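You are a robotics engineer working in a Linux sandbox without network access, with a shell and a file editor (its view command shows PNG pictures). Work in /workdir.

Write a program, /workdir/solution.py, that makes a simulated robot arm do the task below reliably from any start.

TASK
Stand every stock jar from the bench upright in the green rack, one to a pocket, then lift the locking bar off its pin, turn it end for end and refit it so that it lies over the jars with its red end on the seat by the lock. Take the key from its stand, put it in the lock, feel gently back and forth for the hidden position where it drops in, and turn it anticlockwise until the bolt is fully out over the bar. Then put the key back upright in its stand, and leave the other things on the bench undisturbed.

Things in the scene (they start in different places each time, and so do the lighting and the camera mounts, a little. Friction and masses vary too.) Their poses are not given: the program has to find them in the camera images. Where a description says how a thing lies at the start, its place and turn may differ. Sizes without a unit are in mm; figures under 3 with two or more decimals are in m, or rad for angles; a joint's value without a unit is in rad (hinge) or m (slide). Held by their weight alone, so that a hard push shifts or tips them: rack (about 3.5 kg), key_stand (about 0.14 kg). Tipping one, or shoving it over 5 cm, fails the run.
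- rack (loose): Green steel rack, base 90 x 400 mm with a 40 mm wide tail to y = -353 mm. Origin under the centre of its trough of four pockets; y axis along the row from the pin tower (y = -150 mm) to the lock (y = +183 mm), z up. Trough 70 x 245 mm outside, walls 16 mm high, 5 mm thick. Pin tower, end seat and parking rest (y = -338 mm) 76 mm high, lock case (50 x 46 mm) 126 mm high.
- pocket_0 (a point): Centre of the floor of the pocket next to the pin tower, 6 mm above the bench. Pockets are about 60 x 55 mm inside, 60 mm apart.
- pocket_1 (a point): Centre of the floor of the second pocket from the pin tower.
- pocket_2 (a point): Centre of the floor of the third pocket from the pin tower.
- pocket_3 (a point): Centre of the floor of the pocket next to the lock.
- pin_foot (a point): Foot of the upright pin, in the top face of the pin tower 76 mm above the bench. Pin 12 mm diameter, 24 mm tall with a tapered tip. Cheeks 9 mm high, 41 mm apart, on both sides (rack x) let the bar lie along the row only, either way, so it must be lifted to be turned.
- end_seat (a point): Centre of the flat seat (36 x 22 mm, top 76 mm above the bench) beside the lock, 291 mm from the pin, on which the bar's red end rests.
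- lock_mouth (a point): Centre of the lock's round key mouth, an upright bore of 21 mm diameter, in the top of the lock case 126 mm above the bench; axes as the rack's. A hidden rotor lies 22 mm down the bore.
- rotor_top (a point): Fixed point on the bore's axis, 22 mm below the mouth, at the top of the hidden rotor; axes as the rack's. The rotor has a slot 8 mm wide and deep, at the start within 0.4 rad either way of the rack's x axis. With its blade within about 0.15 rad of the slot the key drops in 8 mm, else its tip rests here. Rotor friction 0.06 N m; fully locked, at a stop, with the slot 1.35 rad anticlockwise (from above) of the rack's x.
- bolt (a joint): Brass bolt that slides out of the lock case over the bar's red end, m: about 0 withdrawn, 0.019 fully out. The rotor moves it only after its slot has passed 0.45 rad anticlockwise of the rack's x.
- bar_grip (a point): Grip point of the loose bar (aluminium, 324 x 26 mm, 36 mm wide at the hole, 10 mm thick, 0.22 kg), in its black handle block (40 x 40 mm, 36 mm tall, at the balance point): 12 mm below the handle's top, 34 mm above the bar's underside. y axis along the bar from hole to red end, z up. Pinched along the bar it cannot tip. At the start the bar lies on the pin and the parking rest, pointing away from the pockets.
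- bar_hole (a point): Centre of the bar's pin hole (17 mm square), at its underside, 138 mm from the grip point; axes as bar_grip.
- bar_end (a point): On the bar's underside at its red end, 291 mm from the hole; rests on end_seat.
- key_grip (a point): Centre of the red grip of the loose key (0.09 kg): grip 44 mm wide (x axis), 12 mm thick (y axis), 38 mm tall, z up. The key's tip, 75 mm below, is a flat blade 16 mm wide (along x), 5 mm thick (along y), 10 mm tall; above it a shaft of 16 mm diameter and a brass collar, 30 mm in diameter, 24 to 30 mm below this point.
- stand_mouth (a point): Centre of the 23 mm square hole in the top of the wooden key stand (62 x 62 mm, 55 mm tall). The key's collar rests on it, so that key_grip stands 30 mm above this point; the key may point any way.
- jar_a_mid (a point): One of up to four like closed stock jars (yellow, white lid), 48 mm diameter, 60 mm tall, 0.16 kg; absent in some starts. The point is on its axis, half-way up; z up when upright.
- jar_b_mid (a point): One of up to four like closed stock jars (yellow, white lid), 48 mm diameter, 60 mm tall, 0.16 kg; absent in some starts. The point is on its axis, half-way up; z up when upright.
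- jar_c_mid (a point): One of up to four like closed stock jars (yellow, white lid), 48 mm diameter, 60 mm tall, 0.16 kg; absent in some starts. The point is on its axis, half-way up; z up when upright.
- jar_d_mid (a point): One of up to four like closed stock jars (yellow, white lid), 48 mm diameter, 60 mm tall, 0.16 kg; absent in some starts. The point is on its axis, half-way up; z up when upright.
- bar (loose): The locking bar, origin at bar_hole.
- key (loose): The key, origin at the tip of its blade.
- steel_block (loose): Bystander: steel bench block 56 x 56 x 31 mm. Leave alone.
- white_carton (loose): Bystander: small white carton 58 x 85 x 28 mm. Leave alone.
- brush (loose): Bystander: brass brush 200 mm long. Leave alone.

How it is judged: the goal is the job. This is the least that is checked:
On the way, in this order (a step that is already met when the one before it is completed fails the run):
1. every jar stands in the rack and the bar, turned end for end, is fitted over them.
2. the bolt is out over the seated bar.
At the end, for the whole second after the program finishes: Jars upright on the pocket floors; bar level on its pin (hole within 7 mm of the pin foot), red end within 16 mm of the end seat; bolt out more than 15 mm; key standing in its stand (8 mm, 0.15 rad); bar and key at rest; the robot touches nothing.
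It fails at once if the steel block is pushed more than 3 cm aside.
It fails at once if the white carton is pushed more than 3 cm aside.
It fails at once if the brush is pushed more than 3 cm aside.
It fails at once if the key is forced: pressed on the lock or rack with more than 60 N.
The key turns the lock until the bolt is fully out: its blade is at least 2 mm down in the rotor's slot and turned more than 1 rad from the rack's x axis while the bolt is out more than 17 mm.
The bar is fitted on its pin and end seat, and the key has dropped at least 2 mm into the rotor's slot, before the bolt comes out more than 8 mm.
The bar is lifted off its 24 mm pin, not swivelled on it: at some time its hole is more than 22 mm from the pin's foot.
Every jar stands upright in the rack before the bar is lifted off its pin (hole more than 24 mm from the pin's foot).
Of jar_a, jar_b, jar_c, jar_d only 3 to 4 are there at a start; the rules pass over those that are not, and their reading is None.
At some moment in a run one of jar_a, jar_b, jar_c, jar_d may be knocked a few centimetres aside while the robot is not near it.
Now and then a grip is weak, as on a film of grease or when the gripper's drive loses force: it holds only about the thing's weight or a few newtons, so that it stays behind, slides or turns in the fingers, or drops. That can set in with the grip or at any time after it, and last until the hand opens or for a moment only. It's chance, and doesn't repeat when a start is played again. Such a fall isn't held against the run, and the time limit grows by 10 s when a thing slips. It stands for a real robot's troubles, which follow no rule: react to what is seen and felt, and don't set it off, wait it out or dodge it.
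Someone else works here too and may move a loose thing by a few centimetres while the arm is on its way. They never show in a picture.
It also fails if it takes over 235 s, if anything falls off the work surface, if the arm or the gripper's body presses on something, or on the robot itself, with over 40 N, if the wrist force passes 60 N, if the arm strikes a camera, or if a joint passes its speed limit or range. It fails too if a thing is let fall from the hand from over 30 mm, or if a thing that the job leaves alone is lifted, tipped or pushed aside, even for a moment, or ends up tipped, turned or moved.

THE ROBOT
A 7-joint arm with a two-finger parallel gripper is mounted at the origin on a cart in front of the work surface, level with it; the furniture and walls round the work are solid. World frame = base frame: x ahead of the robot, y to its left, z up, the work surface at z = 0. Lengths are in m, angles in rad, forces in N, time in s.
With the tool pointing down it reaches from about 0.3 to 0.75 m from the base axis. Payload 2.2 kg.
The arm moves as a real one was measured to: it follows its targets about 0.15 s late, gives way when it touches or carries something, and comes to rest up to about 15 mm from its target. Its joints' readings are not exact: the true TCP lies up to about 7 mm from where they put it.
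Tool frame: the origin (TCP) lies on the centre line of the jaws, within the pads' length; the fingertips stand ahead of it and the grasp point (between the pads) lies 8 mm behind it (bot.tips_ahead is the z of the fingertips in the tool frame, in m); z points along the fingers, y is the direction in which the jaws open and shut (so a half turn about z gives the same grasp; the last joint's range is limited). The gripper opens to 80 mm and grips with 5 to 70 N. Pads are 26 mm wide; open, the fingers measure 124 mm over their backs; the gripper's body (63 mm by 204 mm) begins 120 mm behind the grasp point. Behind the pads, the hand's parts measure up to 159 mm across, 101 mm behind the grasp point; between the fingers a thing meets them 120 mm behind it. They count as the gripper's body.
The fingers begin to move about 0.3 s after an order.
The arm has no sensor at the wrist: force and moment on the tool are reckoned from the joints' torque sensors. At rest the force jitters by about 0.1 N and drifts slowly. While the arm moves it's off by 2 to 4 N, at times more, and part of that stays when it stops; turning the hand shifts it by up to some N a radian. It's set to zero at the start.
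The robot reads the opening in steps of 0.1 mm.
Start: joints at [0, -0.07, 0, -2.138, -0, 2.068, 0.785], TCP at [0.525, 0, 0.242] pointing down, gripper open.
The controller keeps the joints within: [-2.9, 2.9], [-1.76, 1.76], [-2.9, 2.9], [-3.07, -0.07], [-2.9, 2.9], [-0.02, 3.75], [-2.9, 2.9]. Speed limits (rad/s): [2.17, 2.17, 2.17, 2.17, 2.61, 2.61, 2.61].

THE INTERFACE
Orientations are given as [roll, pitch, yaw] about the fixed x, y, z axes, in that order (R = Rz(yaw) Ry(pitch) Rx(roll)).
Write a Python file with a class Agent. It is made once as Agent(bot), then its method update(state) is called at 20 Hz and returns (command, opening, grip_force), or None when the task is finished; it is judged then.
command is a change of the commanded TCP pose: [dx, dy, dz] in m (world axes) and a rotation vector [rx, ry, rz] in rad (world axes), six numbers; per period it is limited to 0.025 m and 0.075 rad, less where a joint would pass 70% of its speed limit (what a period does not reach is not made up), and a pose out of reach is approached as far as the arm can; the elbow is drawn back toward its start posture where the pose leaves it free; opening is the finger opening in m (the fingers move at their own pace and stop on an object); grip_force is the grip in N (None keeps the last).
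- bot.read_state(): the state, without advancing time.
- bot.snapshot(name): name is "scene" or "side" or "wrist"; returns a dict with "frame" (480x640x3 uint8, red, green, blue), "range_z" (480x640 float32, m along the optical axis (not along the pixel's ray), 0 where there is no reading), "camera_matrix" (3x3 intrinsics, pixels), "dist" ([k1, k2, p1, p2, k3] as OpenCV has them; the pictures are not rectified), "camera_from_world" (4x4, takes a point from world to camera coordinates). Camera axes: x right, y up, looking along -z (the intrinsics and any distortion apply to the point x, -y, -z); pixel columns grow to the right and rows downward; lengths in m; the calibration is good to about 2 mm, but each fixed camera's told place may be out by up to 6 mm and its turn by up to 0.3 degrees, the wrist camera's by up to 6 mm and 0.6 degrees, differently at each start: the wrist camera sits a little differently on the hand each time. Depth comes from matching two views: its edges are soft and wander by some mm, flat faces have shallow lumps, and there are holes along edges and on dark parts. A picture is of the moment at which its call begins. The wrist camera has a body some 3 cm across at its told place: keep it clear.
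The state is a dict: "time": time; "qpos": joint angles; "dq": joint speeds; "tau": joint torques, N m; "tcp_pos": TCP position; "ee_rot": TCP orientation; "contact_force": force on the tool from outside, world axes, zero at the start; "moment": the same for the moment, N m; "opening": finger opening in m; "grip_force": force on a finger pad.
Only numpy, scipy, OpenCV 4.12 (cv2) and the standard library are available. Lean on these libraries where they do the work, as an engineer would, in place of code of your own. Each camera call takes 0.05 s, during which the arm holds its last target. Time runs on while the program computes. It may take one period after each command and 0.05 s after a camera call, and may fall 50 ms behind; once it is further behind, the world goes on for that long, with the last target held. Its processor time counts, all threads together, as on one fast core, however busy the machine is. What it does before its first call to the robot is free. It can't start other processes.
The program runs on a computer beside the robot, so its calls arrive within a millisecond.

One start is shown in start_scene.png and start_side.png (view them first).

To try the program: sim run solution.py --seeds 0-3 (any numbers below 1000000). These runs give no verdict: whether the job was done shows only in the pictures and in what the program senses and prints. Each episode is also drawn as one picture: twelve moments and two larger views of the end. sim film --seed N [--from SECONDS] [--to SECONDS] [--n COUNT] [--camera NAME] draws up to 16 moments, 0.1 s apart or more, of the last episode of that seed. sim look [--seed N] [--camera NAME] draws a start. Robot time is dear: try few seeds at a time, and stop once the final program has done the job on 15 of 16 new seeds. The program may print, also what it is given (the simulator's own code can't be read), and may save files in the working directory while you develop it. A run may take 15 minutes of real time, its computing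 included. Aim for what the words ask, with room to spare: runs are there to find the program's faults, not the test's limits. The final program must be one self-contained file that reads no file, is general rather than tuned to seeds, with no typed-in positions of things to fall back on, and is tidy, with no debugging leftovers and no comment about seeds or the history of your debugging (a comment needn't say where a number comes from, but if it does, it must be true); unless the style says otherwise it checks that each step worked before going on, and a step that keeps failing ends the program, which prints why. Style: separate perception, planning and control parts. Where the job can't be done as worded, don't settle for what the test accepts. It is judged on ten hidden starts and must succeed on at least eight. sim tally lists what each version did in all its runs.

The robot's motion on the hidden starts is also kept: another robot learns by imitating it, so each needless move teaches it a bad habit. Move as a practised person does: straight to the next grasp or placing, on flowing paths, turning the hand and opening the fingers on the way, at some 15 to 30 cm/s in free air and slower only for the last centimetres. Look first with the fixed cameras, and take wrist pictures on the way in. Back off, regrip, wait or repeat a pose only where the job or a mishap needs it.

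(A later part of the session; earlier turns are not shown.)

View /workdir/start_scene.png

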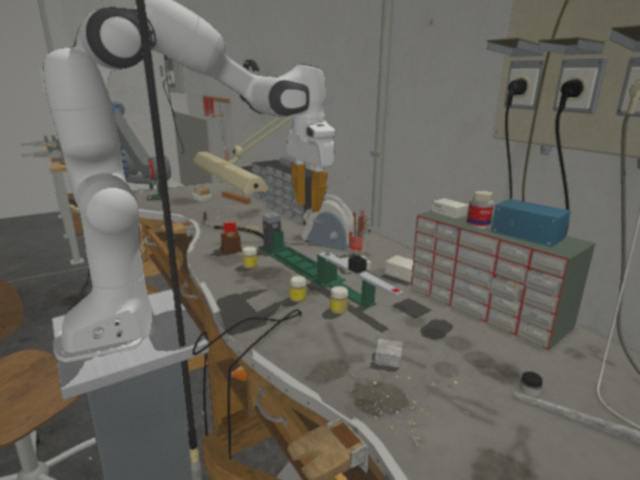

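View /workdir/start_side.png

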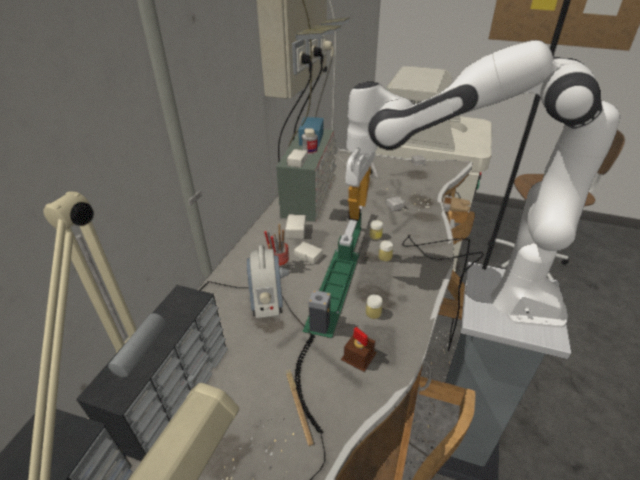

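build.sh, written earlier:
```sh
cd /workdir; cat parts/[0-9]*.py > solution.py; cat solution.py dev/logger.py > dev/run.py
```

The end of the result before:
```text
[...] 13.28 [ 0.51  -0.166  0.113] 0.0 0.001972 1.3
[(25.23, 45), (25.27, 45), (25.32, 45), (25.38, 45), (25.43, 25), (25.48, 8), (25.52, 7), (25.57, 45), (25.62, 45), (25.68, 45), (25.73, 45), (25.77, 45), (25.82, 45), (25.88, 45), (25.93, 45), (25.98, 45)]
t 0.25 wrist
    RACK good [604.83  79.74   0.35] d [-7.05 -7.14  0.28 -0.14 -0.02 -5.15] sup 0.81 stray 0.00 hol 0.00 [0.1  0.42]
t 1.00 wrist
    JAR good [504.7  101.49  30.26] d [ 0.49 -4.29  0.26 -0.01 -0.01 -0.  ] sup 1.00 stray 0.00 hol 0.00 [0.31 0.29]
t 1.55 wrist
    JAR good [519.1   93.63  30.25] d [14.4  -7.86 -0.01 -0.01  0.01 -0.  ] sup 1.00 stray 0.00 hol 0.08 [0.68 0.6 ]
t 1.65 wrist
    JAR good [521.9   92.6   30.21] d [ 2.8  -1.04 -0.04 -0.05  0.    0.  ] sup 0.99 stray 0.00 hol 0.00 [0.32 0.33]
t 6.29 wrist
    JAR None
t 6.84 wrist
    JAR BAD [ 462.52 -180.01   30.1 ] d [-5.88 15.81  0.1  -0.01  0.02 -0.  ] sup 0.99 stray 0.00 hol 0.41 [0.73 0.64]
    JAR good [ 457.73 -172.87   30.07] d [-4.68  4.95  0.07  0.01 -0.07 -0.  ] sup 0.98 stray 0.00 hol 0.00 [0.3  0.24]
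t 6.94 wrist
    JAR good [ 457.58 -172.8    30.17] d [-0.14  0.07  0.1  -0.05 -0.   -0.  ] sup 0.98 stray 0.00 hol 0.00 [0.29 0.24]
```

```bash
cd /workdir; cat > /tmp/e.py <<'E'
import sys; sys.path.append('dev')
from ed import sub
sub('1_shapes','''STAND_HEIGHT, KEY_OVER_STAND = 0.055, 0.030
''','''STAND_HEIGHT, KEY_OVER_STAND = 0.055, 0.030

# reach: how far the TCP goes past the thing's origin; entry: the straight way down onto it;
# jaws: the axes of the thing along which it can be pinched, the usual one first
Kind = namedtuple("Kind", "name shape weight force reach entry jaws")
JAR_KIND = Kind("jar", JAR, 1.6, 30.0, -0.004, 0.047, (1,))
BAR_KIND = Kind("bar", BAR, 2.2, 50.0, 0.006, 0.040, (1,))
KEY_KIND = Kind("key", KEY, 0.9, 45.0, 0.005, 0.046, (1, 0))
''')
sub('1_shapes','SLOT_RANGE, LOCKED_ANGLE, BLADE_PLAY = 0.4, 1.35, 0.25','''SLOT_RANGE, LOCKED_ANGLE, BLADE_PLAY = 0.4, 1.35, 0.25
BOLT_OUT = np.array([0.0, 0.150, 0.096])        # middle of the bolt's top when it is out''')
sub('1_shapes','JAR_RADIUS, JAR_HALF = 0.024, 0.030','JAR_HALF = 0.030')
sub('2a_view','''STANDING = np.array([0.02, 0.02, 0.0007, 0.001, 0.001, 0.2])    # how far a first guess may be out
FREE = np.array([0.02, 0.02, 0.02, 0.3, 0.3, 0.3])
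''','''# How far a first guess may be out, along and about the thing's own axes.
ON_BENCH = np.array([0.02, 0.02, 0.0007, 0.001, 0.001, 0.2])
STANDING = np.array([0.02, 0.02, 0.002, 0.004, 0.004, 0.3])
ANYHOW = np.array([0.02, 0.02, 0.02, 0.3, 0.3, 0.3])
WIDE_REACHES = (0.02, 0.012, 0.012, 0.005, 0.002)
''')
sub('2a_view','''    def near(self,''','''    def without(self, things):
        """A copy without the points that lie on these (shape, pose) pairs."""
        view = copy.copy(self)
        for shape, pose in things:
            local = view.in_frame(pose)
            close = np.flatnonzero(np.all((local > shape.low - 0.004) & (local < shape.high + 0.004), 1))
            theirs = np.zeros(len(local), bool)
            theirs[close] = shape.distance(local[close])[0] < 0.003
            view.keep(~theirs)
        return view

    def near(self,''')
sub('0_head','from collections','import copy\nfrom collections')
sub('2a_view','''            view.move_to(self.fixed_poses[name])
        return view
''','''            view.move_to(self.fixed_poses[name])
        return view

    def align(self, views, rack):
        """Shift the fixed cameras so that they see the rack where the wrist camera does."""
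        for name, view in zip(self.FIXED, views):
            fit = fit_shape(view, RACK, rack, ON_BENCH, WIDE_REACHES[:-1])
            if fit and fit.good:
                self.fixed_poses[name] = make_pose((rack - fit.pose)[:3, 3] * [1, 1, 0]) @ view.pose
                view.move_to(self.fixed_poses[name])
''')
sub('2a_view','''at z = 0."""

    def __init__(self, bot''','''at z = 0."""

    FIXED = ("side", "scene")

    def __init__(self, bot''')
sub('3a_path','angle = norm(self.delta[3:])','angle = norm(self.delta[3:] * [2, 2, 1])        # tilting swings the whole wrist')
E
python3 /tmp/e.py
cat > parts/2b_find.py <<'E'
# ---- finding the things -----------------------------------------------------

def clusters(points, radius, least):
    """Centres of the dense horizontal clusters of points, the densest first."""
    centres = []
    while len(points) >= least:
        probes = thinned(points, 150)
        close = np.linalg.norm(probes[:, None, :2] - points[:, :2], axis=2) < radius / 2
        centre = probes[close.sum(1).argmax()]
        for _ in range(3):
            members = np.linalg.norm(points[:, :2] - centre[:2], axis=1) < radius
            centre = points[members].mean(0)
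        if members.sum() < least:
            break
        centres.append(centre.astype(float))
        points = points[np.linalg.norm(points[:, :2] - centre[:2], axis=1) > 1.6 * radius]
    return centres


def long_axis(points):
    return np.linalg.eigh(np.cov(points.T))[1][:, -1]


def ranked(shape, poses, points, colours, tolerance=0.012):
    """These poses in the order of how many of the points lie near the shape, the best first."""
    poses = np.array(poses)
    local = np.einsum("pnk,pkj->pnj", points - poses[:, None, :3, 3], poses[:, :3, :3])
    distance = shape.distance(local.reshape(-1, 3), np.tile(colours, len(poses)))[0].reshape(len(poses), -1)
    return poses[np.argsort(-np.maximum(1 - np.abs(distance) / tolerance, 0).sum(1))]


def good_fit(*arguments):
    fit = fit_shape(*arguments)
    return fit if fit and fit.good else None


def track(view, shape, pose, doubt):
    """Fit a thing where it is expected or, failing that, a few centimetres off."""
    fit = fit_shape(view, shape, pose, doubt)
    if fit and fit.good:
        return fit
    if fit is None and view.seen_through(apply(pose, shape.flesh)) < 0.5:
        return None         # its place is hidden, not empty
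    points, colours = points_about(view, shape, pose, np.array([0.06, 0.06, 0.005]), 90)
    if len(points) < 25:
        return None
    shifts = np.linspace(-0.054, 0.054, 10)
    poses = [make_pose(pose[:3, 3] + [x, y, 0], pose[:3, :3]) for x in shifts for y in shifts]
    return good_fit(view, shape, ranked(shape, poses, points, colours)[0], doubt, WIDE_REACHES)


def orientations(shape):
    """Rotations that cover all the ways in which the shape may lie."""
    directions, rolls = {JAR: (80, [0]), KEY: (150, [0, 0.8, 1.6, 2.4]), BAR: (600, [0, 1.6, 3.1, 4.7])}[shape]
    index = np.arange(directions)
    slopes, headings = np.arcsin((2 * index + 1) / directions - 1), index * 2.399963
    if shape is BAR:
        angles = [(heading, slope / 2, roll) for heading, slope in zip(headings, slopes) for roll in rolls]
        return Rotation.from_euler("ZXY", angles).as_matrix()
    angles = [(heading, np.pi / 2 - slope, roll) for heading, slope in zip(headings, slopes) for roll in rolls]
    return Rotation.from_euler("ZXZ", angles).as_matrix()


def search(view, shape, place, radius):
    """Fit a thing that may lie anyhow within a radius of a place, starting from its first part."""
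    anchor, rotations, fits = shape.parts[0], orientations(shape), []
    centres = clusters(thinned(view.near(place, radius, anchor.colour), 3000), 0.035, 15)
    for centre in sorted(centres, key=lambda centre: norm(centre - place))[:3]:
        middle = centre + 0.7 * anchor.half.min() * unit(centre - view.pose[:3, 3])
        size = np.linalg.norm(shape.flesh - anchor.centre, axis=1).max() + 0.008
        chosen = thinned(np.flatnonzero((np.linalg.norm(view.points - middle, axis=1) < size) & (view.points[:, 2] > 0.005)
                                        & (view.colours & np.bitwise_or.reduce(shape.colours) > 0)), 120)
        if len(chosen) < 25:
            continue
        poses = np.tile(np.eye(4), (len(rotations), 1, 1))
        poses[:, :3, :3], poses[:, :3, 3] = rotations, middle - rotations @ anchor.centre
        for pose in ranked(shape, poses, view.points[chosen], view.colours[chosen], 0.015)[:6]:
            fit = fit_shape(view, shape, pose, ANYHOW, WIDE_REACHES[:-1])
            fit = fit and good_fit(view, shape, fit.pose, ANYHOW)
            if fit and fit.support > 0.6 and apply(fit.pose, shape.flesh)[:, 2].min() > -0.003:
                on_it = np.abs(shape.distance(*points_local(view, shape, fit.pose))[0]) < 0.002
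                fits.append((on_it.sum() * (1 - 3 * fit.hollow), fit))
    return max(fits, key=lambda scored: scored[0])[1] if fits else None


def find_rack(views):
    """The rack's pose from the fixed cameras, with no first guess."""
    green = np.vstack([view.points[(view.colours == GREEN) & (view.points[:, 2] < 0.09)] for view in views])
    if len(green) < 200:
        return None
    green = green[np.linalg.norm(green - np.median(green, 0), axis=1) < 0.42]
    near_axis = green
    for _ in range(3):
        centre, axis = near_axis.mean(0) * [1, 1, 0], np.r_[long_axis(near_axis[:, :2]), 0]
        near_axis = green[np.abs(np.cross(green - centre, axis)[:, 2]) < 0.06]
    yaw = np.arctan2(axis[1], axis[0])
    poses = [upright(centre + axis * along, yaw + side)
             for along in np.arange(-0.15, 0.15, 0.01) for side in (-np.pi / 2, np.pi / 2)]
    points = thinned(near_axis, 200)
    pose = ranked(RACK, poses, points, np.full(len(points), GREEN, np.uint8))[0]
    fits = [fit for fit in (good_fit(view, RACK, pose, ON_BENCH, WIDE_REACHES[:-1]) for view in views) if fit]
    return min(fits, key=lambda fit: fit.spread[1]).pose if fits else None


def find_jars(views):
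    """Rough places of the jars: each yellow point votes for a centre behind it."""
    votes = []
    for view in views:
        points = view.points[view.colours == YELLOW]
        points = points[(points[:, 2] < 0.13) & (np.hypot(points[:, 0], points[:, 1]) < 0.8)]
        votes.append(points + 0.014 * unit((points - view.pose[:3, 3]) * [1, 1, 0]))
    return clusters(np.vstack(votes), 0.028, 25)


def find_stand(views):
    """The key stand's pose from the fixed cameras: the wooden block that its shape fits best."""
    for view in views:
        x, y, z = view.points.T
        wood = view.points[(view.colours == WOOD) & (z > 0.02) & (z < 0.07) & (np.hypot(x, y) < 0.85)]
        away = 0.012 * unit(-view.pose[:2, 2])
        fits = [good_fit(view, STAND, upright([*(centre[:2] + away), STAND_HEIGHT], yaw), STANDING, WIDE_REACHES[:-1])
                for centre in clusters(wood, 0.05, 40)[:3] for yaw in (0.0, 0.5, 1.0)]
        if any(fits):
            return max(filter(None, fits), key=lambda fit: fit.support / fit.spread[5]).pose
    return None


def find_upright_key(view, place):
    """Fit the key with its grip near this place, whichever way it points."""
    red = view.near(place, 0.07, RED, above=place[2] + 0.004)
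    red = red[red[:, 2] < place[2] + 0.03]
    if len(red) < 12:
        return None
    axis = long_axis(red[:, :2])
    return good_fit(view, KEY, upright([*red.mean(0)[:2], place[2]], np.arctan2(axis[1], axis[0])), STANDING)


def bolt_shows(view, rack):
    """Whether a fixed camera sees brass where the bolt lies when it is out."""
    column, row = np.rint(view.lens.pixels(apply(inverse(view.pose) @ rack, BOLT_OUT))).astype(int)
    patch = cv2.cvtColor(view.rgb[row - 4:row + 5, column - 4:column + 5], cv2.COLOR_RGB2HSV)
    return np.count_nonzero(cv2.inRange(patch, (11, 60, 45), (28, 255, 255))) >= 6


# ---- what is known of the bench ---------------------------------------------

class HeightMap:
    """Height of whatever stands on each cell of the bench."""

    CELL, CORNER, SIZE = 0.004, np.array([0.0, -0.9]), (275, 450)

    def __init__(self, heights=None):
        self.heights = np.zeros(self.SIZE, np.float32) if heights is None else heights

    def cells(self, points):
        cells = ((points[..., :2] - self.CORNER) / self.CELL).astype(int)
        return np.clip(cells[..., 0], 0, self.SIZE[0] - 1), np.clip(cells[..., 1], 0, self.SIZE[1] - 1)

    def at(self, points):
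        return self.heights[self.cells(points)]

    def with_points(self, points, margin):
        """A copy with these points added, widened by a margin."""
        added = np.zeros(self.SIZE, np.float32)
        np.maximum.at(added, self.cells(points), points[:, 2].astype(np.float32))
        width = 2 * round(margin / self.CELL) + 1
        added = cv2.dilate(added, cv2.getStructuringElement(cv2.MORPH_ELLIPSE, (width, width)))
        return HeightMap(np.maximum(self.heights, added))


class Thing:
    """A thing that the job moves. While it is lost, its pose is only where to start looking."""

    def __init__(self, kind, pose):
        self.kind, self.pose = kind, pose
        self.in_hand = self.lost = False
        self.pocket = None          # for a jar that has been seen standing in a pocket


class Scene:
    """A pose for each thing, and a height map of all else."""

    def __init__(self, cameras, arm_joints):
        views = [cameras.fixed(name) for name in cameras.FIXED]
        self.rack = find_rack(views)
        if self.rack is None:
            raise GiveUp("the fixed cameras do not show the rack")
        fit = good_fit(cameras.wrist(), RACK, self.rack, ON_BENCH, WIDE_REACHES)
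        if fit:
            self.rack = fit.pose
            cameras.align(views, self.rack)
        self.stand = find_stand(views)
        if self.stand is None:
            raise GiveUp("the fixed cameras do not show the key stand")
        self.bar = Thing(BAR_KIND, self.rack @ BAR_PARKED)
        self.key = Thing(KEY_KIND, displaced(self.stand, rise(KEY_OVER_STAND)))
        fit = find_upright_key(views[0], self.key.pose[:3, 3]) or find_upright_key(views[1], self.key.pose[:3, 3])
        if fit:
            self.key.pose = upright(self.key.pose[:3, 3], yaw_of(fit.pose))
        self.jars = []
        self.count_jars(views)
        self.clutter = self.map_clutter(views, arm_joints)

    def bodies(self, without=None):
        """The shape and pose of all that stands on the bench."""
        return [(RACK, self.rack), (STAND, self.stand)] + [
            (thing.kind.shape, thing.pose) for thing in (self.bar, self.key, *self.jars)
            if not (thing.in_hand or thing.lost or thing is without)]

    def skins(self, without=None):
        return np.vstack([apply(pose, shape.skin) for shape, pose in self.bodies(without)])

    def obstacles(self, without=None, margin=0.008):
        return self.clutter.with_points(self.skins(without), margin)

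    def map_clutter(self, views, arm_joints):
        """All that the fixed cameras see above the bench, but for the known things and the arm."""
        points = np.vstack([view.points for view in views])
        brassy = np.concatenate([view.colours for view in views]) & (BRASS | WOOD) > 0
        points[brassy, 2] = np.maximum(points[brassy, 2], 0.016)        # too thin to show in the depth
        points = points[points[:, 2] > 0.015]
        points = points[HeightMap().with_points(self.skins(), 0.032).at(points) == 0]
        hand, _, origins = kinematics(arm_joints)
        limbs = np.vstack([np.linspace(a, b, 6) for a, b in zip(origins, [*origins[1:], hand[:3, 3]])])
        high = np.flatnonzero((points[:, 2] > hand[2, 3] - 0.04) & (np.abs(points[:, 1] - hand[1, 3]) < 0.2))
        on_arm = np.linalg.norm(points[high, None] - limbs, axis=2).min(1) < 0.13
        return HeightMap().with_points(np.delete(points, high[on_arm], 0), 0.016)

    @property
    def loose_jars(self):
        return [jar for jar in self.jars if jar.pocket is None]

    @property
    def bar_is_fitted(self):
        hole, end = apply(inverse(self.rack) @ self.bar.pose, [BAR_HOLE, BAR_END])
        return (not (self.bar.lost or self.bar.in_hand)
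                and norm(hole - PIN_FOOT) < 0.0055 and norm(end - END_SEAT) < 0.009)

    @property
    def key_is_in_stand(self):
        return (not (self.key.lost or self.key.in_hand) and lean_of(self.key.pose) < 0.1
                and norm(self.key.pose[:3, 3] - self.stand[:3, 3] - UP * KEY_OVER_STAND) < 0.0065)

    def depth_in_lock(self, key_pose):
        """How far the tip of a key at this pose is down the lock's bore; zero if it is elsewhere."""
        tip = apply(inverse(self.rack) @ key_pose, KEY_TIP) - LOCK_MOUTH
        return max(-tip[2], 0.0) if norm(tip[:2]) < 0.01 else 0.0

    def count_jars(self, views):
        """Match the jars that the fixed cameras show to the known loose ones; add any new one."""
        racked = [jar.pose[:2, 3] for jar in self.jars if jar.pocket is not None]
        places = [place[:2] for place in find_jars(views) if all(norm(place[:2] - at) > 0.035 for at in racked)]
        loose = self.loose_jars
        apart = np.array([[norm(place - jar.pose[:2, 3]) for jar in loose] for place in places])
        matches = dict(zip(*linear_sum_assignment(apart.reshape(len(places), len(loose)) ** 2)))
        for index, place in enumerate(places):
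            if index not in matches:
                if len(self.jars) < len(POCKETS):
                    self.jars.append(Thing(JAR_KIND, upright([*place, JAR_HALF])))
            elif apart[index, matches[index]] > 0.012:
                loose[matches[index]].pose = upright([*place, JAR_HALF])

    def move_rack(self, pose):
        """Take a new pose for the rack; what it carries goes with it."""
        carried = [jar for jar in self.jars if jar.pocket is not None]
        if norm(apply(inverse(self.rack) @ self.bar.pose, BAR_HOLE) - PIN_FOOT) < 0.01:
            carried.append(self.bar)
        for thing in carried:
            thing.pose = pose @ inverse(self.rack) @ thing.pose
        self.rack = pose

    def see_rack(self, view):
        """Refine the rack's pose from a wrist picture; whether it is there."""
        fit = good_fit(view, RACK, self.rack, np.array([0.003, 0.003, 0.0007, 0.001, 0.001, 0.006]))
        if fit is None or fit.stray > 0.04:
            return False
        self.move_rack(fit.pose)
        return True

    def see_stand(self, view):
        fit = track(view, STAND, self.stand, ON_BENCH)
        if fit:
            self.stand = fit.pose
        return fit is not None

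    def see(self, view, thing):
        """Refine the pose of a thing from a wrist picture; whether it is there or close by."""
        standing = lean_of(thing.pose) < 0.05
        fit = track(view, thing.kind.shape, thing.pose, STANDING if standing else ANYHOW)
        if fit is None and standing and thing is self.key:
            fit = find_upright_key(view, thing.pose[:3, 3])
        return self.accept(thing, fit)

    def find(self, view, thing, radius):
        """Look for a lost thing in a wrist picture; whether it was found."""
        view = view.without(self.bodies(without=thing))
        view.keep((view.colours & GREY == 0) | (view.points[:, 2] > self.clutter.at(view.points) + 0.005))
        return self.accept(thing, search(view, thing.kind.shape, thing.pose[:3, 3], radius))

    def accept(self, thing, fit):
        if fit is None or any(norm(fit.pose[:3, 3] - jar.pose[:3, 3]) < 0.025 for jar in self.jars
                              if jar is not thing and not jar.lost):
            return False
        thing.pose, thing.lost, thing.pocket = fit.pose, False, None
        if thing.kind is JAR_KIND and lean_of(fit.pose) < 0.08:
            off = np.abs(apply(inverse(self.rack), fit.pose[:3, 3]) - POCKETS - UP * JAR_HALF)
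            inside = np.flatnonzero(np.all(off < [0.010, 0.008, 0.003], 1))
            thing.pocket = inside[0] if len(inside) else None
        return True

    def check_racked_jars(self, view):
        """Take a second look at any racked jar that the picture does not show where it was left."""
        for jar in self.jars:
            if jar.pocket is not None and view.seen_through(apply(jar.pose, JAR.flesh)) > 0.2:
                fit = good_fit(view, JAR, jar.pose, STANDING)
                if not self.accept(jar, fit) and view.seen_through(apply(jar.pose, JAR.flesh)) > 0.3:
                    jar.pocket, jar.lost = None, True


E
python3 - <<'E'
import sys; sys.path.append('dev')
from ed import sub
sub('2b_find','''                on_it = np.abs(shape.distance(*points_local(view, shape, fit.pose))[0]) < 0.002
''','''                points, colours = points_about(view, shape, fit.pose, 0.005, 8000)
                on_it = np.abs(shape.distance(apply(inverse(fit.pose), points), colours)[0]) < 0.002
''')
s=open('parts/3b_plan.py').read()
s=s[:s.index('# ---- grasps')]+'''# ---- grasps and placings ----------------------------------------------------

Grasp = namedtuple("Grasp", "stance jaws width opening")     # jaws: their axis in the thing's frame


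def hand_stance(pose):
    """The stance for a TCP pose, with the yaw that keeps the last joint nearest its middle."""
    return pose_stance(pose, np.arctan2(pose[1, 3], pose[0, 3]) + START_JOINTS[6])


def choose_grasp(thing, yaw, obstacles):
    """The clearest grasp, as near this yaw as may be and from the thing's top if it stands."""
    kind, rotation = thing.kind, thing.pose[:3, :3]
    if lean_of(thing.pose) < 0.06:
        rotation = turn(turn_between(rotation[:, 2], UP)) @ rotation
    if kind is JAR_KIND:
        level = np.cross(UP, rotation[:, 2]) if lean_of(thing.pose) > 0.5 else turn(UP * yaw)[:, 1]
        first = unit(rotation.T @ level * [1, 1, 0])
        pinches = [(turn(UP * step * np.pi / 12) @ first, 1) for step in range(24)]
    else:
        pinches = [(side * np.eye(3)[axis], axis) for axis in kind.jaws for side in (-1, 1)]
    slants = (0.0,) if lean_of(thing.pose) < 0.45 else (0.0, 0.45, -0.45, 0.75, -0.75, 0.95, -0.95, 1.2, -1.2)
    options = []
    for jaws, axis in pinches:
        width = 2 * kind.shape.parts[0].half[axis]
        opening = min(width + 0.026, 0.08)
        body = hand_points(opening)
        for slant in slants:
            approach = turn(jaws * slant) @ -UP
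            axes = rotation @ np.c_[np.cross(jaws, approach), jaws, approach]
            if axes[2, 2] > -np.cos(1.2) or abs(axes[2, 1]) > 0.65:
                continue
            stance = hand_stance(make_pose(thing.pose[:3, 3] + kind.reach * axes[:, 2], axes))
            overlap = max(lowest_height(stance, body, obstacles) + 0.002 - stance[2], 0.0)
            stance[2] += min(overlap, 0.015)
            cost = (150 * overlap + 0.2 * abs(stance[5] - yaw) + slant ** 2 + stance[3:5] @ stance[3:5]
                    + 2 * abs(axes[2, 1]) + 1.5 * (axis != kind.jaws[0]))
            options.append((cost, Grasp(stance, jaws, width, opening)))
    for _, grasp in sorted(options, key=lambda option: option[0])[:20]:
        if reachable(grasp.stance):
            return grasp
    raise Mishap(f"the {kind.name} lies so that the hand cannot take it")


def placing_stance(target, held):
    """The stance that brings a thing, held at this pose in the tool frame, to a target pose."""
    return hand_stance(target @ inverse(held))


def choose_placing(targets, held, opening, load_points, start, obstacles):
    """Of these poses for the load, the one that is clear for it and the hand, and nearest."""
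    body, options = np.vstack([hand_points(opening), load_points]), []
    for target in targets:
        stance = placing_stance(target, held)
        overlap = max(lowest_height(stance, body, obstacles) - stance[2], 0.0)
        options.append((150 * overlap + norm((stance - start) * [3, 3, 0, 0.3, 0.3, 0.2]), target, stance))
    for _, target, stance in sorted(options, key=lambda option: option[0])[:60]:
        if reachable(stance) and reachable(stance + rise(0.1)):
            return target
    raise Mishap("there is no place within reach to put the load")


def bench_poses(kind):
    """Poses in which a thing could stand on the bench, well within the arm's reach."""
    return [upright([radius * np.cos(bearing), radius * np.sin(bearing), -kind.shape.low[2]], yaw)
            for radius in (0.40, 0.45, 0.50, 0.55) for bearing in np.linspace(-0.6, 0.6, 11)
            for yaw in np.arange(8) * np.pi / 4]


def viewing_stance(place, height, yaw):
    """A stance from which the wrist camera sees a place in the clear upper half of its picture."""
    position = place * [1, 1, 0] - 0.03 * turn(UP * yaw)[:, 0]
    position *= np.clip(norm(position), 0.36, 0.68) / norm(position)
    return hand_stance(make_pose(position + UP * height, turn(UP * yaw) @ DOWN))


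def across_row(rack):
    """The yaw at which the jaws open across the row, clear of the neighbouring pockets."""
    return np.pi / 2 + wrap(yaw_of(rack), np.pi)


def jar_order(scene):
    """Each loose jar with its pocket: short carries, working from the lock toward the bar."""
    jars = scene.loose_jars
    pockets = sorted(set(range(len(POCKETS))) - {jar.pocket for jar in scene.jars})
    along = np.array([apply(inverse(scene.rack), jar.pose[:3, 3])[1] for jar in jars])
    pairs = zip(*linear_sum_assignment((along[:, None] - POCKETS[pockets, 1]) ** 2))
    return {jars[index]: pockets[chosen] for index, chosen in sorted(pairs, key=lambda pair: -along[pair[0]])}


'''
a=s.index('def freest'); b=s.index('Hop = named'); s=s[:a]+s[b:]
s=s.replace('''    wrist = [(0.06 * np.cos(a), 0.06 * np.sin(a), z) for a in np.arange(8) * np.pi / 4 for z in (-0.23, -0.27, -0.31)]''','''    wrist = [(radius * np.cos(angle), radius * np.sin(angle), z) for angle in np.arange(8) * np.pi / 4
             for radius, z in ((0.06, -0.21), (0.08, -0.25), (0.12, -0.29), (0.13, -0.34))]''')
s=s.replace('''    sweep = length + 0.06 * norm(delta[3:])
    moving = (shares * sweep > 0.002) & ((1 - shares) * sweep > 0.002)
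''','''    sweep = length + 0.06 * norm(delta[3:])
    if sweep < 0.006:
        stroke = Stroke(goal - start, time, LIFT_SPEED)
        return Hop([stroke], max(time, stroke.end - entry / LIFT_SPEED))
    moving = (shares * sweep > 0.002) & ((1 - shares) * sweep > 0.002)
''').replace(".max() if moving.any() else 0)",".max())")
open('parts/3b_plan.py','w').write(s)
E
cat > parts/4b_skills.py <<'E'

class Load:
    """The thing in the hand: its pose in the tool frame, and the axis on which it is pinched."""

    def __init__(self, thing, grasp, hand_pose, width):
        self.thing, self.kind, self.width = thing, thing.kind, width
        held = inverse(hand_pose) @ thing.pose
        if self.kind is JAR_KIND:
            held = held @ upright(np.zeros(3), np.arctan2(grasp.jaws[0], -grasp.jaws[1]))
        self.axis = 1 if self.kind is JAR_KIND else int(np.abs(grasp.jaws).argmax())
        if self.kind is KEY_KIND and held[1, self.axis] > 0:
            held = held @ upright(np.zeros(3), np.pi)
        # The jaws centre the thing and square it to the pads.
        squared = turn(turn_between(held[:3, self.axis], np.array([0.0, np.sign(held[1, self.axis]), 0.0])))
        self.held = make_pose(held[:3, 3] * [1, 0, 1], squared @ held[:3, :3])

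    @property
    def is_square(self):
        """Whether it is held in the usual way, from its top."""
        return self.axis == self.kind.jaws[0] and self.held[2, 2] < -np.cos(0.25)

    def points(self):
        return apply(self.held, self.kind.shape.sparse_skin)

    def measure(self, view):
        """Measure how it lies in the fingers, in which it may have slid or turned."""
        def fit(slide, swivel, reaches):
            doubt = np.array([slide, slide, slide, 0.002, 0.002, 0.002])
            doubt[[self.axis, 3 + self.axis]] = 0.0005, swivel
            return good_fit(view, self.kind.shape, expected, doubt, reaches)

        expected = view.hand @ self.held
        found = fit(0.004, 0.008, (0.005, 0.002))
        if found is None or norm((found.pose - expected)[:3, 3]) > 0.0025:
            found = fit(0.02, 0.4, WIDE_REACHES)
        if found:
            self.held = inverse(view.hand) @ found.pose
        return found is not None


class Hand:
    """Guarded moves. Each is a generator that yields once for every control period."""

    def __init__(self, bot, arm, cameras, scene):
        self.bot, self.arm, self.cameras, self.scene = bot, arm, cameras, scene
        self.load = None
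        self.recent_force = deque([0.0], maxlen=6)
        self.last_blow = -np.inf

    def watch(self):
        """Called every period: raises Mishap if the load is lost or the hand strikes something."""
        arm = self.arm
        self.recent_force.append(arm.force[2])
        if self.load and arm.opening < self.load.width - 0.006:
            thing = self.let_go(0.074)
            thing.lost = True
            raise Mishap(f"the {thing.kind.name} slipped out of the fingers")
        if (abs(arm.force[2]) > 22 or norm(arm.force) > 34) and arm.time > self.last_blow + 1.5:
            self.last_blow = arm.time
            arm.path = Path(arm.stance)
            raise Mishap(f"the hand met a force of {norm(arm.force):.0f} N")

    def wait(self, duration, until=lambda: False):
        end = self.arm.time + duration
        while self.arm.time < end - 1e-6:
            if until():
                return True
            yield
        return until()

    def wait_for_path(self, early=0.0):
        yield from self.wait(self.arm.path.end - early - self.arm.time)

    def look(self):
        """A wrist picture. The target leads beforehand, as it is held during the exposure."""
        self.arm.extra_lead = PERIOD / 2
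        yield
        self.arm.extra_lead = 0.0
        view = self.cameras.wrist()
        self.arm.sense(self.bot.read_state())
        return view

    def survey(self, names=Cameras.FIXED):
        views = [self.cameras.fixed(name) for name in names]
        self.arm.sense(self.bot.read_state())
        return views

    def move(self, delta, early=0.0, **limits):
        """Add a stroke that begins as the path ends, or a little before."""
        path = self.arm.path
        stroke = Stroke(delta, max(self.arm.time, path.end - early), **limits)
        path.add(stroke)
        return stroke

    def stop_here(self):
        """End the path at the hand's present height, so that it presses no further."""
        arm = self.arm
        stance = arm.path.at(arm.time - arm.LAG)
        stance[2] = arm.stance[2]
        arm.path = Path(stance)

    def hop(self, goal, entry=0.0):
        """Start a hop to a stance; returns the time at which its straight way down begins."""
        arm = self.arm
        body = hand_points(self.load.width if self.load else arm.opening_order)
        if self.load:
            body = np.vstack([body, self.load.points()])
        hop = plan_hop(arm.path.goal, goal, arm.time, entry, body, self.scene.obstacles())
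        arm.path.add(*hop.strokes)
        return hop.arrival

    def travel(self, goal, entry, aim, leads):
        """Hop to a stance, correcting it from wrist pictures taken these times before arrival.

        aim(view) gives the stance anew, or None if the picture does not show enough. Returns,
        with the path still running, once the last picture has borne the stance out.
        """
        arm = self.arm
        for _ in range(5):
            arrival = self.hop(goal, entry)
            for lead in leads:
                if lead != leads[-1] and arrival - lead < arm.time:
                    continue
                yield from self.wait(arrival - lead - PERIOD - arm.time)
                seen = aim((yield from self.look()))
                if seen is not None:
                    goal, shift = seen, seen - arm.path.goal
                    if max(norm(shift[:3]), 0.04 * norm(shift[3:])) > 0.003 + 0.02 * lead:
                        break
                    arm.path.add(Stroke(shift, arm.time, speed=0.04, turn_speed=0.8))
            else:
                if seen is not None:
                    return
            arm.path.halt(arm.time)
            if seen is None:
                self.hop(goal + rise(entry + 0.03))
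                yield from self.wait_for_path()
                goal = aim((yield from self.look()))
                if goal is None:
                    raise Mishap("the wrist camera does not show what the hand is going for")
        raise Mishap("what the hand is going for keeps moving")

    def take(self, thing, grasp):
        """Close the fingers as the hand comes down about a thing, and check the grip."""
        arm, kind, rest = self.arm, thing.kind, np.median(self.recent_force)
        for early in (0.35, 0.0):
            if (yield from self.wait(arm.path.end - early - arm.time, lambda: arm.force[2] > rest + 10)):
                self.stop_here()
                self.move(rise(0.03))
                raise Mishap(f"a finger came down on something at the {kind.name}")
            arm.opening_order, arm.grip_order = 0.0, kind.force
        firm = yield from self.wait(0.8, lambda: arm.grip_force > 0.6 * kind.force and arm.opening < grasp.width + 0.003)
        if not firm or arm.opening < grasp.width - 0.007:
            arm.opening_order = grasp.opening
            raise Mishap(f"no firm grip on the {kind.name} ({arm.opening * 1000:.0f} mm, {arm.grip_force:.0f} N)")
        self.load = Load(thing, grasp, arm.pose, arm.opening)
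        thing.in_hand, thing.pocket, arm.load_weight = True, None, kind.weight

    def lower(self, depth, speed, limit):
        """Go on down slowly once the hand is in line. Returns how far short a contact stopped it."""
        arm = self.arm
        yield from self.wait_for_path(early=0.2)
        yield from self.wait(0.8, lambda: norm((arm.stance - arm.path.at(arm.time - arm.LAG))[:2]) < 0.0018)
        bottom, rest = arm.path.goal[2] - depth, np.median(self.recent_force)
        stroke = Stroke(rise(-depth - 0.002), arm.time, speed=speed)
        arm.path.add(stroke)
        yield from self.wait(0.2)
        yield from self.wait(stroke.end + 0.1 - arm.time, lambda: min(list(self.recent_force)[-2:]) > rest + limit)
        self.stop_here()
        return arm.stance[2] - bottom

    def let_go(self, opening=None):
        """Order the fingers open; the load is taken to stay where it is."""
        load, self.load, arm = self.load, None, self.arm
        arm.opening_order, arm.load_weight = opening or min(load.width + 0.028, 0.08), 0.0
        load.thing.pose, load.thing.in_hand = arm.pose @ load.held, False
        return load.thing

    def wait_until_open(self, short=0.02):
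        arm = self.arm
        if not (yield from self.wait(1.6, lambda: arm.opening > arm.opening_order - short)):
            raise Mishap("the fingers do not open")

    def press(self, force, rest):
        """One period of pressing down with a set force."""
        self.arm.path.origin[2] -= PERIOD * np.clip(0.004 * (force - (self.arm.force[2] - rest)), -0.02, 0.02)
        yield


E
cat > parts/5_job.py <<'E'
# =============================================================================
# JOB
# =============================================================================

class Job:
    """The steps of the job. Each is a generator, and raises Mishap if it did not work."""

    TRIES = 8
    # Offsets for successive tries at an entry that caught.
    NUDGES = 0.002 * np.array([(0, 0, 0), (0, 0, 0), (1, 0, 0), (-1, 0, 0), (0, 1, 0), (0, -1, 0)])

    def __init__(self, hand):
        self.hand, self.arm, self.scene = hand, hand.arm, hand.scene
        self.slot_angle = 0.0       # where the lock's slot is thought to be, from the rack's x axis
        self.locked = False
        self.stops_felt = self.catches = 0
        self.pocket = None

    def run(self):
        """Do whatever step is due; after a mishap, look again and go on from how things are."""
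        failures, troubled, stage = Counter(), False, "starting"
        while True:
            try:
                if troubled:
                    troubled = False
                    yield from self.take_stock()
                stage, step = self.next_step()
                if step is None:
                    break
                yield from step()
            except Mishap as mishap:
                print(f"{self.arm.time:.1f} s, {stage}: {mishap}")
                failures[stage] += 1
                troubled = True
                if failures[stage] == self.TRIES:
                    raise GiveUp(f"{stage} failed {self.TRIES} times; the last time: {mishap}")
        self.hand.move(rise(0.05), speed=LIFT_SPEED)
        yield from self.hand.wait_for_path(early=-0.2)

    def next_step(self):
        scene, load = self.scene, self.hand.load
        if scene.loose_jars and (load is None or load.kind is JAR_KIND):
            stage = f"racking jar {len(scene.jars) - len(scene.loose_jars) + 1}"
            return stage, self.fetch_jar if not load else self.place_jar if load.is_square else self.stand_on_bench
        if not scene.bar_is_fitted:
            return "turning the bar", self.fetch_bar if not load else self.fit_bar if load.is_square else self.stand_on_bench
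        if not self.locked:
            return "locking", self.fetch_key if not load else self.work_lock if load.is_square else self.return_key
        if not scene.key_is_in_stand:
            return "returning the key", self.return_key if load else self.fetch_key
        return "done", None

    def take_stock(self):
        """After a mishap: come to rest, ease off any contact and look at the bench again."""
        hand, arm, scene = self.hand, self.arm, self.scene
        arm.stiff[:], arm.extra_lead = 1.0, 0.0
        if arm.path.goal[2] < arm.stance[2] + 0.02 or norm((arm.path.goal - arm.stance)[:2]) > 0.005:
            arm.path.halt(arm.time)
        if hand.load:
            hand.move(rise(0.012))
        else:
            arm.opening_order = max(arm.opening_order, arm.opening + 0.02 * (arm.opening_order == 0))
            yield from hand.wait_until_open(short=0.004)
        yield from hand.wait_for_path()
        views = hand.survey()
        rack = find_rack(views)
        if rack is not None and norm(twist_between(rack, scene.rack) * [1, 1, 0, 0, 0, 0.2]) > 0.008:
            scene.move_rack(rack)
        if not hand.load and not scene.bar_is_fitted:
            scene.count_jars(views)

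    # ---- taking and putting down --------------------------------------------

    def look_for(self, thing):
        """Find a lost thing with the wrist camera: from here, or else from above."""
        hand, scene = self.hand, self.scene
        if scene.find((yield from hand.look()), thing, 0.1):
            return
        yaw, place = self.arm.path.goal[5], thing.pose[:3, 3]
        for height, aside in ((0.2, (0, 0)), (0.26, (-0.07, 0.07)), (0.26, (0.05, -0.07))):
            hand.hop(viewing_stance(place + [*aside, 0], height, np.clip(yaw, -0.5, 2.0)))
            yield from hand.wait_for_path()
            view = yield from hand.look()
            scene.check_racked_jars(view)
            if scene.find(view, thing, 0.1) or scene.find(view, thing, 0.3):
                return
        raise Mishap(f"the {thing.kind.name} is not to be seen")

    def fetch(self, thing, yaw, also_see=lambda view: None):
        """Take a thing, the hand as near this yaw as the room about it allows."""
        hand, scene = self.hand, self.scene
        if thing.lost:
            return (yield from self.look_for(thing))
        grasp = None

        def stance():
            nonlocal grasp
            grasp = choose_grasp(thing, yaw if grasp is None else grasp.stance[5], scene.obstacles(without=thing))
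            self.arm.opening_order = grasp.opening
            return grasp.stance

        def aim(view):
            also_see(view)
            return stance() if scene.see(view, thing) else None

        try:
            yield from hand.travel(stance(), thing.kind.entry, aim, leads=(0.6, 0.2))
            if thing.pocket is None:
                yield from hand.take(thing, grasp)
            else:
                self.arm.path.halt(self.arm.time)
        except Mishap:
            thing.lost = True
            raise

    def bring(self, target, see_target, entry, leads):
        """Carry the load to the pose target() gives, seeing on the way both it and where it goes."""
        hand = self.hand
        nudge = np.r_[self.NUDGES[self.catches % len(self.NUDGES)], 0, 0, 0]
        was_square = hand.load.is_square

        def stance():
            return placing_stance(target(), hand.load.held) + nudge

        def aim(view):
            seen = see_target(view) & hand.load.measure(view)
            if was_square and not hand.load.is_square:
                raise Mishap(f"the {hand.load.kind.name} has turned in the fingers")
            return stance() if seen else None

        yield from hand.travel(stance(), entry, aim, leads)

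    def seat(self, depth, speed, limit, allowed, trouble):
        """Lower the load; it must not be stopped more than `allowed` short."""
        if (yield from self.hand.lower(depth, speed, limit)) > allowed:
            self.catches += 1
            raise Mishap(trouble)
        self.catches = 0

    def check_placed(self, thing):
        """Once the fingers are off it, measure how a thing has come to rest."""
        yield from self.hand.wait_until_open()
        view = yield from self.hand.look()
        fit = good_fit(view, thing.kind.shape, thing.pose, np.array([0.005, 0.005, 0.005, 0.05, 0.05, 0.05]))
        thing.lost = not self.scene.accept(thing, fit)
        return view

    def stand_on_bench(self):
        """Stand a load that is held askew on a free spot, to be taken again from its top."""
        hand, load, hover = self.hand, self.hand.load, 0.012
        target = choose_placing([displaced(pose, rise(0.003)) for pose in bench_poses(load.kind)], load.held,
                                load.width + 0.028, load.points(), self.arm.stance, self.scene.obstacles(margin=0.04))
        yield from self.bring(lambda: displaced(target, rise(hover - 0.003)), lambda view: True, 0.02, leads=(0.7, 0.25))
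        yield from self.seat(hover, 0.04, 4.0, 0.008, f"the {load.kind.name} did not come down to the bench")
        yield from self.check_placed(hand.let_go())

    # ---- jars ---------------------------------------------------------------

    def fetch_jar(self):
        order = jar_order(self.scene)
        jar = min(order, key=lambda jar: (not jar.lost, lean_of(jar.pose) < 0.06))
        self.pocket = order[jar]
        yield from self.fetch(jar, across_row(self.scene.rack))

    def place_jar(self):
        hand, scene, hover = self.hand, self.scene, WALL_HEIGHT + 0.007

        def target():
            return upright(apply(scene.rack, POCKETS[self.pocket]) + UP * (JAR_HALF + hover), across_row(scene.rack))

        def see_pocket(view):
            scene.check_racked_jars(view)
            return scene.see_rack(view)

        yield from self.bring(target, see_pocket, 0.015, leads=(0.9, 0.35))
        yield from self.seat(hover, 0.05, 4.0, 0.005, "the jar caught on the pocket's wall")
        jar = hand.let_go()
        jar.pocket = self.pocket
        scene.count_jars(hand.survey())
        jar.pocket = None
        yield from self.check_placed(jar)
        if jar.pocket is None:
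            raise Mishap("the jar does not stand on the pocket's floor")

    # ---- bar ----------------------------------------------------------------

    def fetch_bar(self):
        scene = self.scene

        def see_row(view):
            scene.see_rack(view)
            scene.check_racked_jars(view)
            if scene.loose_jars:
                raise Mishap("a jar has come out of its pocket")

        yield from self.fetch(scene.bar, yaw_of(scene.rack), see_row)

    def fit_bar(self):
        scene, hover = self.scene, PIN_HEIGHT + 0.007
        yield from self.bring(lambda: displaced(scene.rack @ BAR_FITTED, rise(hover)), scene.see_rack, 0.02,
                              leads=(0.7, 0.2))
        yield from self.seat(hover, 0.05, 7.0, 0.004, "the bar caught on its way down the pin")
        yield from self.check_placed(self.hand.let_go())
        if not scene.bar_is_fitted:
            raise Mishap("the bar does not lie on its pin and seat")

    # ---- key ----------------------------------------------------------------

    def fetch_key(self):
        scene = self.scene
        in_lock = scene.depth_in_lock(scene.key.pose) > 0
        yaw = yaw_of(scene.rack) + (LOCKED_ANGLE / 2 if in_lock else np.pi / 2)
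        yield from self.fetch(scene.key, yaw, scene.see_stand)

    def key_depth(self):
        return self.scene.depth_in_lock(self.arm.pose @ self.hand.load.held)

    def key_angle(self):
        return wrap(self.arm.stance[5] - yaw_of(self.scene.rack))

    def key_at_lock(self, angle, height=0.0):
        """The key's pose with its tip this high over the mouth, at an angle from the rack's x axis."""
        return self.scene.rack @ upright(LOCK_MOUTH - KEY_TIP + UP * height, angle)

    def start_key_turn(self, angle, speed, early=0.0):
        """Turn the key about its own axis to this angle."""
        goal = placing_stance(self.key_at_lock(angle), self.hand.load.held)
        return self.hand.move((goal - self.arm.path.goal) * [1, 1, 0, 1, 1, 1], early, turn_speed=speed)

    def work_lock(self):
        hand, hover = self.hand, 0.007
        if self.key_depth() < ROTOR_DEPTH - 0.004:
            yield from self.bring(lambda: self.key_at_lock(self.slot_angle, hover), self.scene.see_rack, 0.005,
                                  leads=(0.7, 0.2))
            rest = np.median(hand.recent_force)
            yield from self.seat(hover + ROTOR_DEPTH + SLOT_DEPTH, 0.035, 3.5, SLOT_DEPTH + 0.004,
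                                 "the key caught on the lock's mouth")
        else:
            rest = np.median(hand.recent_force) - KEY_KIND.weight
        self.arm.stiff[2] = 0.0
        try:
            yield from self.feel_for_slot(rest)
            yield from self.turn_key(rest)
        except Mishap:
            if hand.load:           # the lock holds the key, so it can be gripped afresh
                self.arm.path = Path(self.arm.stance)
                hand.let_go().lost = True
            raise

    def feel_for_slot(self, rest):
        """Rock the key to and fro under a light pressure until it drops in."""
        hand, arm = self.hand, self.arm

        def dropped():
            return self.key_depth() > ROTOR_DEPTH + 0.0035

        for swing in np.array([-0.9, 0.9, -1.5, 1.5]) * SLOT_RANGE:
            if not dropped():
                stroke = self.start_key_turn(self.slot_angle + swing, 0.55)
                while arm.time < stroke.end + arm.LAG and not dropped():
                    yield from hand.press(4.0, rest)
                arm.path.halt(arm.time, 0.15)
            if dropped():           # unless it has only slid up between the fingers
                hand.load.measure((yield from hand.look()))
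                if dropped():
                    return
        self.slot_angle = (self.slot_angle + 2 * SLOT_RANGE) % (6 * SLOT_RANGE) if self.slot_angle < 1 else 0.0
        raise Mishap("the key does not drop into the slot")

    def turn_key(self, rest):
        """Turn anticlockwise, slowly at the last, until the stop is felt; then see that the bolt is out."""
        hand, arm, stop = self.hand, self.arm, LOCKED_ANGLE + BLADE_PLAY
        moments, free = deque([arm.moment[2]], maxlen=12), None
        self.start_key_turn(stop - 0.1, 1.0, early=0.15)
        stroke = self.start_key_turn(stop + 0.35, 0.35, early=0.2)
        while True:
            self.slot_angle = np.clip(self.key_angle() - BLADE_PLAY, -SLOT_RANGE, LOCKED_ANGLE)
            if self.key_angle() < stop - 0.08 or free is None:
                moments.append(arm.moment[2])
                free = np.median(moments)
            else:
                arm.stiff[5] = 0.0
                if arm.moment[2] < free - 0.2 and self.key_angle() > stop - 0.03:
                    break
            if arm.moment[2] < free - 0.6:
                raise Mishap("the key jams before the bolt is out")
            if arm.time > stroke.end + arm.LAG:
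                raise Mishap("the key turned without meeting the stop")
            yield from hand.press(3.0, rest)
        arm.path, arm.stiff[:] = Path(arm.stance), 1.0
        self.start_key_turn(LOCKED_ANGLE + BLADE_PLAY / 2, 1.0)        # ease the blade off the slot's wall
        self.stops_felt += 1
        yield from hand.wait_for_path(early=0.35)
        self.locked = bolt_shows(hand.survey(["scene"])[0], self.scene.rack) or self.stops_felt > 1
        if not self.locked:
            raise Mishap("the bolt is not seen to be out")

    def return_key(self):
        hand, scene, load, hover = self.hand, self.scene, self.hand.load, 0.008
        depth = hover - KEY_TIP[2] - KEY_OVER_STAND
        yaws = yaw_of(stance_pose(self.arm.path.goal) @ load.held) + np.arange(16) * np.pi / 8
        seated = [upright(scene.stand[:3, 3] + UP * KEY_OVER_STAND, yaw) for yaw in yaws]
        yaw = yaw_of(choose_placing(seated, load.held, load.width + 0.028, np.zeros((0, 3)), self.arm.path.goal,
                                    scene.obstacles()))
        yield from self.bring(lambda: upright(scene.stand[:3, 3] + UP * hover - KEY_TIP, yaw), scene.see_stand, 0.01,
                              leads=(0.7, 0.3))
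        yield from self.seat(depth, 0.065, 4.0, 0.005, "the key caught on the stand")
        scene.see_stand((yield from self.check_placed(hand.let_go())))
        if not scene.key_is_in_stand:
            raise Mishap("the key does not stand in its stand")


class Agent:
    TIME_LIMIT = 230.0

    def __init__(self, bot):
        state, calibration = bot.read_state(), Calibration()
        self.bot, self.arm, self.cameras = bot, Arm(state, calibration), Cameras(bot, calibration)
        self.hand = None
        self.steps = self.work()

    def work(self):
        scene = Scene(self.cameras, self.arm.joints)
        self.arm.sense(self.bot.read_state())
        self.arm.path = Path(self.arm.stance)
        self.hand = Hand(self.bot, self.arm, self.cameras, scene)
        yield from Job(self.hand).run()

    def advance(self):
        if self.arm.time > self.TIME_LIMIT:
            raise GiveUp("the time is up")
        try:
            if self.hand:
                self.hand.watch()
        except Mishap as mishap:
            self.steps.throw(mishap)
        else:
            next(self.steps)

    def update(self, state):
        self.arm.sense(state)
        try:
            self.advance()
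        except StopIteration:
            print(f"{self.arm.time:.1f} s: the job is done")
            return None
        except (GiveUp, Mishap) as reason:
            print(f"{self.arm.time:.1f} s: giving up: {reason}")
            return None
        return self.arm.command(), self.arm.opening_order, self.arm.grip_order
E
sed -i 's/import deque, namedtuple/import Counter, deque, namedtuple/' parts/0_head.py
cat > dev/t5.py <<'E'
from pt import *
for k in (67439,2939,78091,78294,84909,79676):
    log,shots,fits=load(k); b=Bot(); b.state=shots[0]['state']; b.d={s['name']:s for s in shots[:3]}; cam=Cameras(b,Calibration()); t=time.time(); S=Scene(cam,b.state['qpos']); print(k,time.time()-t)
    kf=[f[3][0] for f in fits if f[1]=='KEY' and f[3] and shots[f[0]]['name']=='wrist'][1]; print('  key err',(kf-S.key.pose)[:3,3]*1000,wrap(yaw_of(kf)-yaw_of(S.key.pose),np.pi))
    J=np.array([f[3][0][:3,3] for f in fits if f[1]=='JAR' and f[3] and f[3][0][2,3]<.033]); print('  jar err',[round(1000*np.linalg.norm(J-j.pose[:3,3],axis=1).min(),1) for j in S.jars])
    r=[]
    for s in shots:
        if s['name']=='scene':
            b.load(s); view=cam.fixed('scene'); column,row=np.rint(view.lens.pixels(apply(inverse(view.pose)@S.rack,BOLT_OUT))).astype(int)
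            r.append(np.count_nonzero(cv2.inRange(cv2.cvtColor(view.rgb[row-4:row+5,column-4:column+5],cv2.COLOR_RGB2HSV),(11,60,45),(28,255,255))))
    print('  bolt px',r)
    for i,n,guess,f,vp,hand in fits:
        if n=='KEY' and f and shots[i]['state']['grip_force']>10:
            v=View(shots[i],Lens(shots[i],2),vp); g=fit_shape(v,KEY,f[0],np.array([.02,.0005,.02,.002,.4,.002]),WIDE_REACHES); print('   swivel %.0f+-%.0f'%(pose_stance(inverse(hand)@g.pose)[4]*1000,g.spread[4]*1000),end='')
    print()
E
OMP_NUM_THREADS=1 python3 dev/t5.py; sh dev/build.sh;  sim run dev/run.py --seeds 7-8
```

```text
67439 0.47734904289245605
  key err [-1.69  1.03 -0.7 ] 0.004986450126770237
  jar err [np.float64(2.1), np.float64(4.5), np.float64(5.4)]
  bolt px [np.int64(0), np.int64(81), np.int64(0), np.int64(0), np.int64(27)]
   swivel 8+-19   swivel -4+-20   swivel -6+-20   swivel 3+-19   swivel 4+-18
2939 0.2738378047943115
  key err [  67.01 -102.92  142.19] 1.0792892759164614
  jar err [np.float64(5.5), np.float64(4.0), np.float64(2.7)]
  bolt px [np.int64(0), np.int64(38), np.int64(0), np.int64(0), np.int64(24)]
   swivel -27+-19   swivel -12+-23   swivel -22+-18   swivel -35+-19
78091 0.3404042720794678
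  key err [ 52.65 -92.65 142.66] 1.092949707864257
  jar err [np.float64(2.4), np.float64(21.8), np.float64(0.4)]
  bolt px [np.int64(0), np.int64(81), np.int64(0), np.int64(0), np.int64(23)]
   swivel -21+-17   swivel -20+-20   swivel -19+-17   swivel -20+-17
78294 0.35315489768981934
  key err [ 15.93 -55.95 121.7 ] -0.16552762145189082
  jar err [np.float64(8.7), np.float64(3.9), np.float64(3.6)]
  bolt px [np.int64(0), np.int64(81), np.int64(55), np.int64(0), np.int64(26)]
   swivel -12+-17   swivel -10+-20   swivel -25+-17   swivel -20+-17
84909 0.3454020023345947
  key err [ 87.27 -72.39 142.84] 0.9363131611101072
  jar err [np.float64(6.1), np.float64(5.0), np.float64(4.6)]
  bolt px [np.int64(0), np.int64(81), np.int64(52), np.int64(0), np.int64(0), np.int64(30)]
   swivel -4+-19   swivel -9+-20   swivel -14+-17   swivel -11+-20
79676 0.3712446689605713
  key err [ 31.68 -87.09 140.88] -1.4954470640688242
  jar err [np.float64(4.0), np.float64(4.3), np.float64(4.8), np.float64(1.1)]
  bolt px [np.int64(0), np.int64(81), np.int64(35), np.int64(0), np.int64(0), np.int64(25)]
   swivel -18+-18   swivel -25+-21   swivel -15+-23   swivel -13+-21
seed 7: ran (38.73 s, 0.12 s of it while the program computed)
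  peaks (forces smoothed over 0.04 s; joint_speed as a share of its limit): {'wrist_N': 6.2, 'joint_speed': 0.62}; upsets: ['jar_b knocked at 26.1 s']
  printed:
    37.4 s: the job is done
    /workdir/data/run_69548.pkl
seed 8: ran (61.03 s, 1.18 s of it while the program computed)
  peaks (forces smoothed over 0.04 s; joint_speed as a share of its limit): {'wrist_N': 6.76, 'joint_speed': 0.5}; upsets: ['jar_d knocked at 13.5 s', 'jar_a was moved 16 mm at 30.0 s']
  printed:
    7.8 s, racking jar 2: the jar slipped out of the fingers
    12.6 s, racking jar 2: the jar is not to be seen
    16.1 s, racking jar 2: the jar is not to be seen
    33.6 s, racking jar 4: the wrist camera does not show what the hand is going for
    49.1 s, locking: the wrist camera does not show what the hand is going for
    59.6 s: the job is done
    /workdir/data/run_95578.pkl
seed 7 drawn, picture: /workdir/pics/film_20_7.png
seed 8 drawn, picture: /workdir/pics/film_20_8.png
2 run
```

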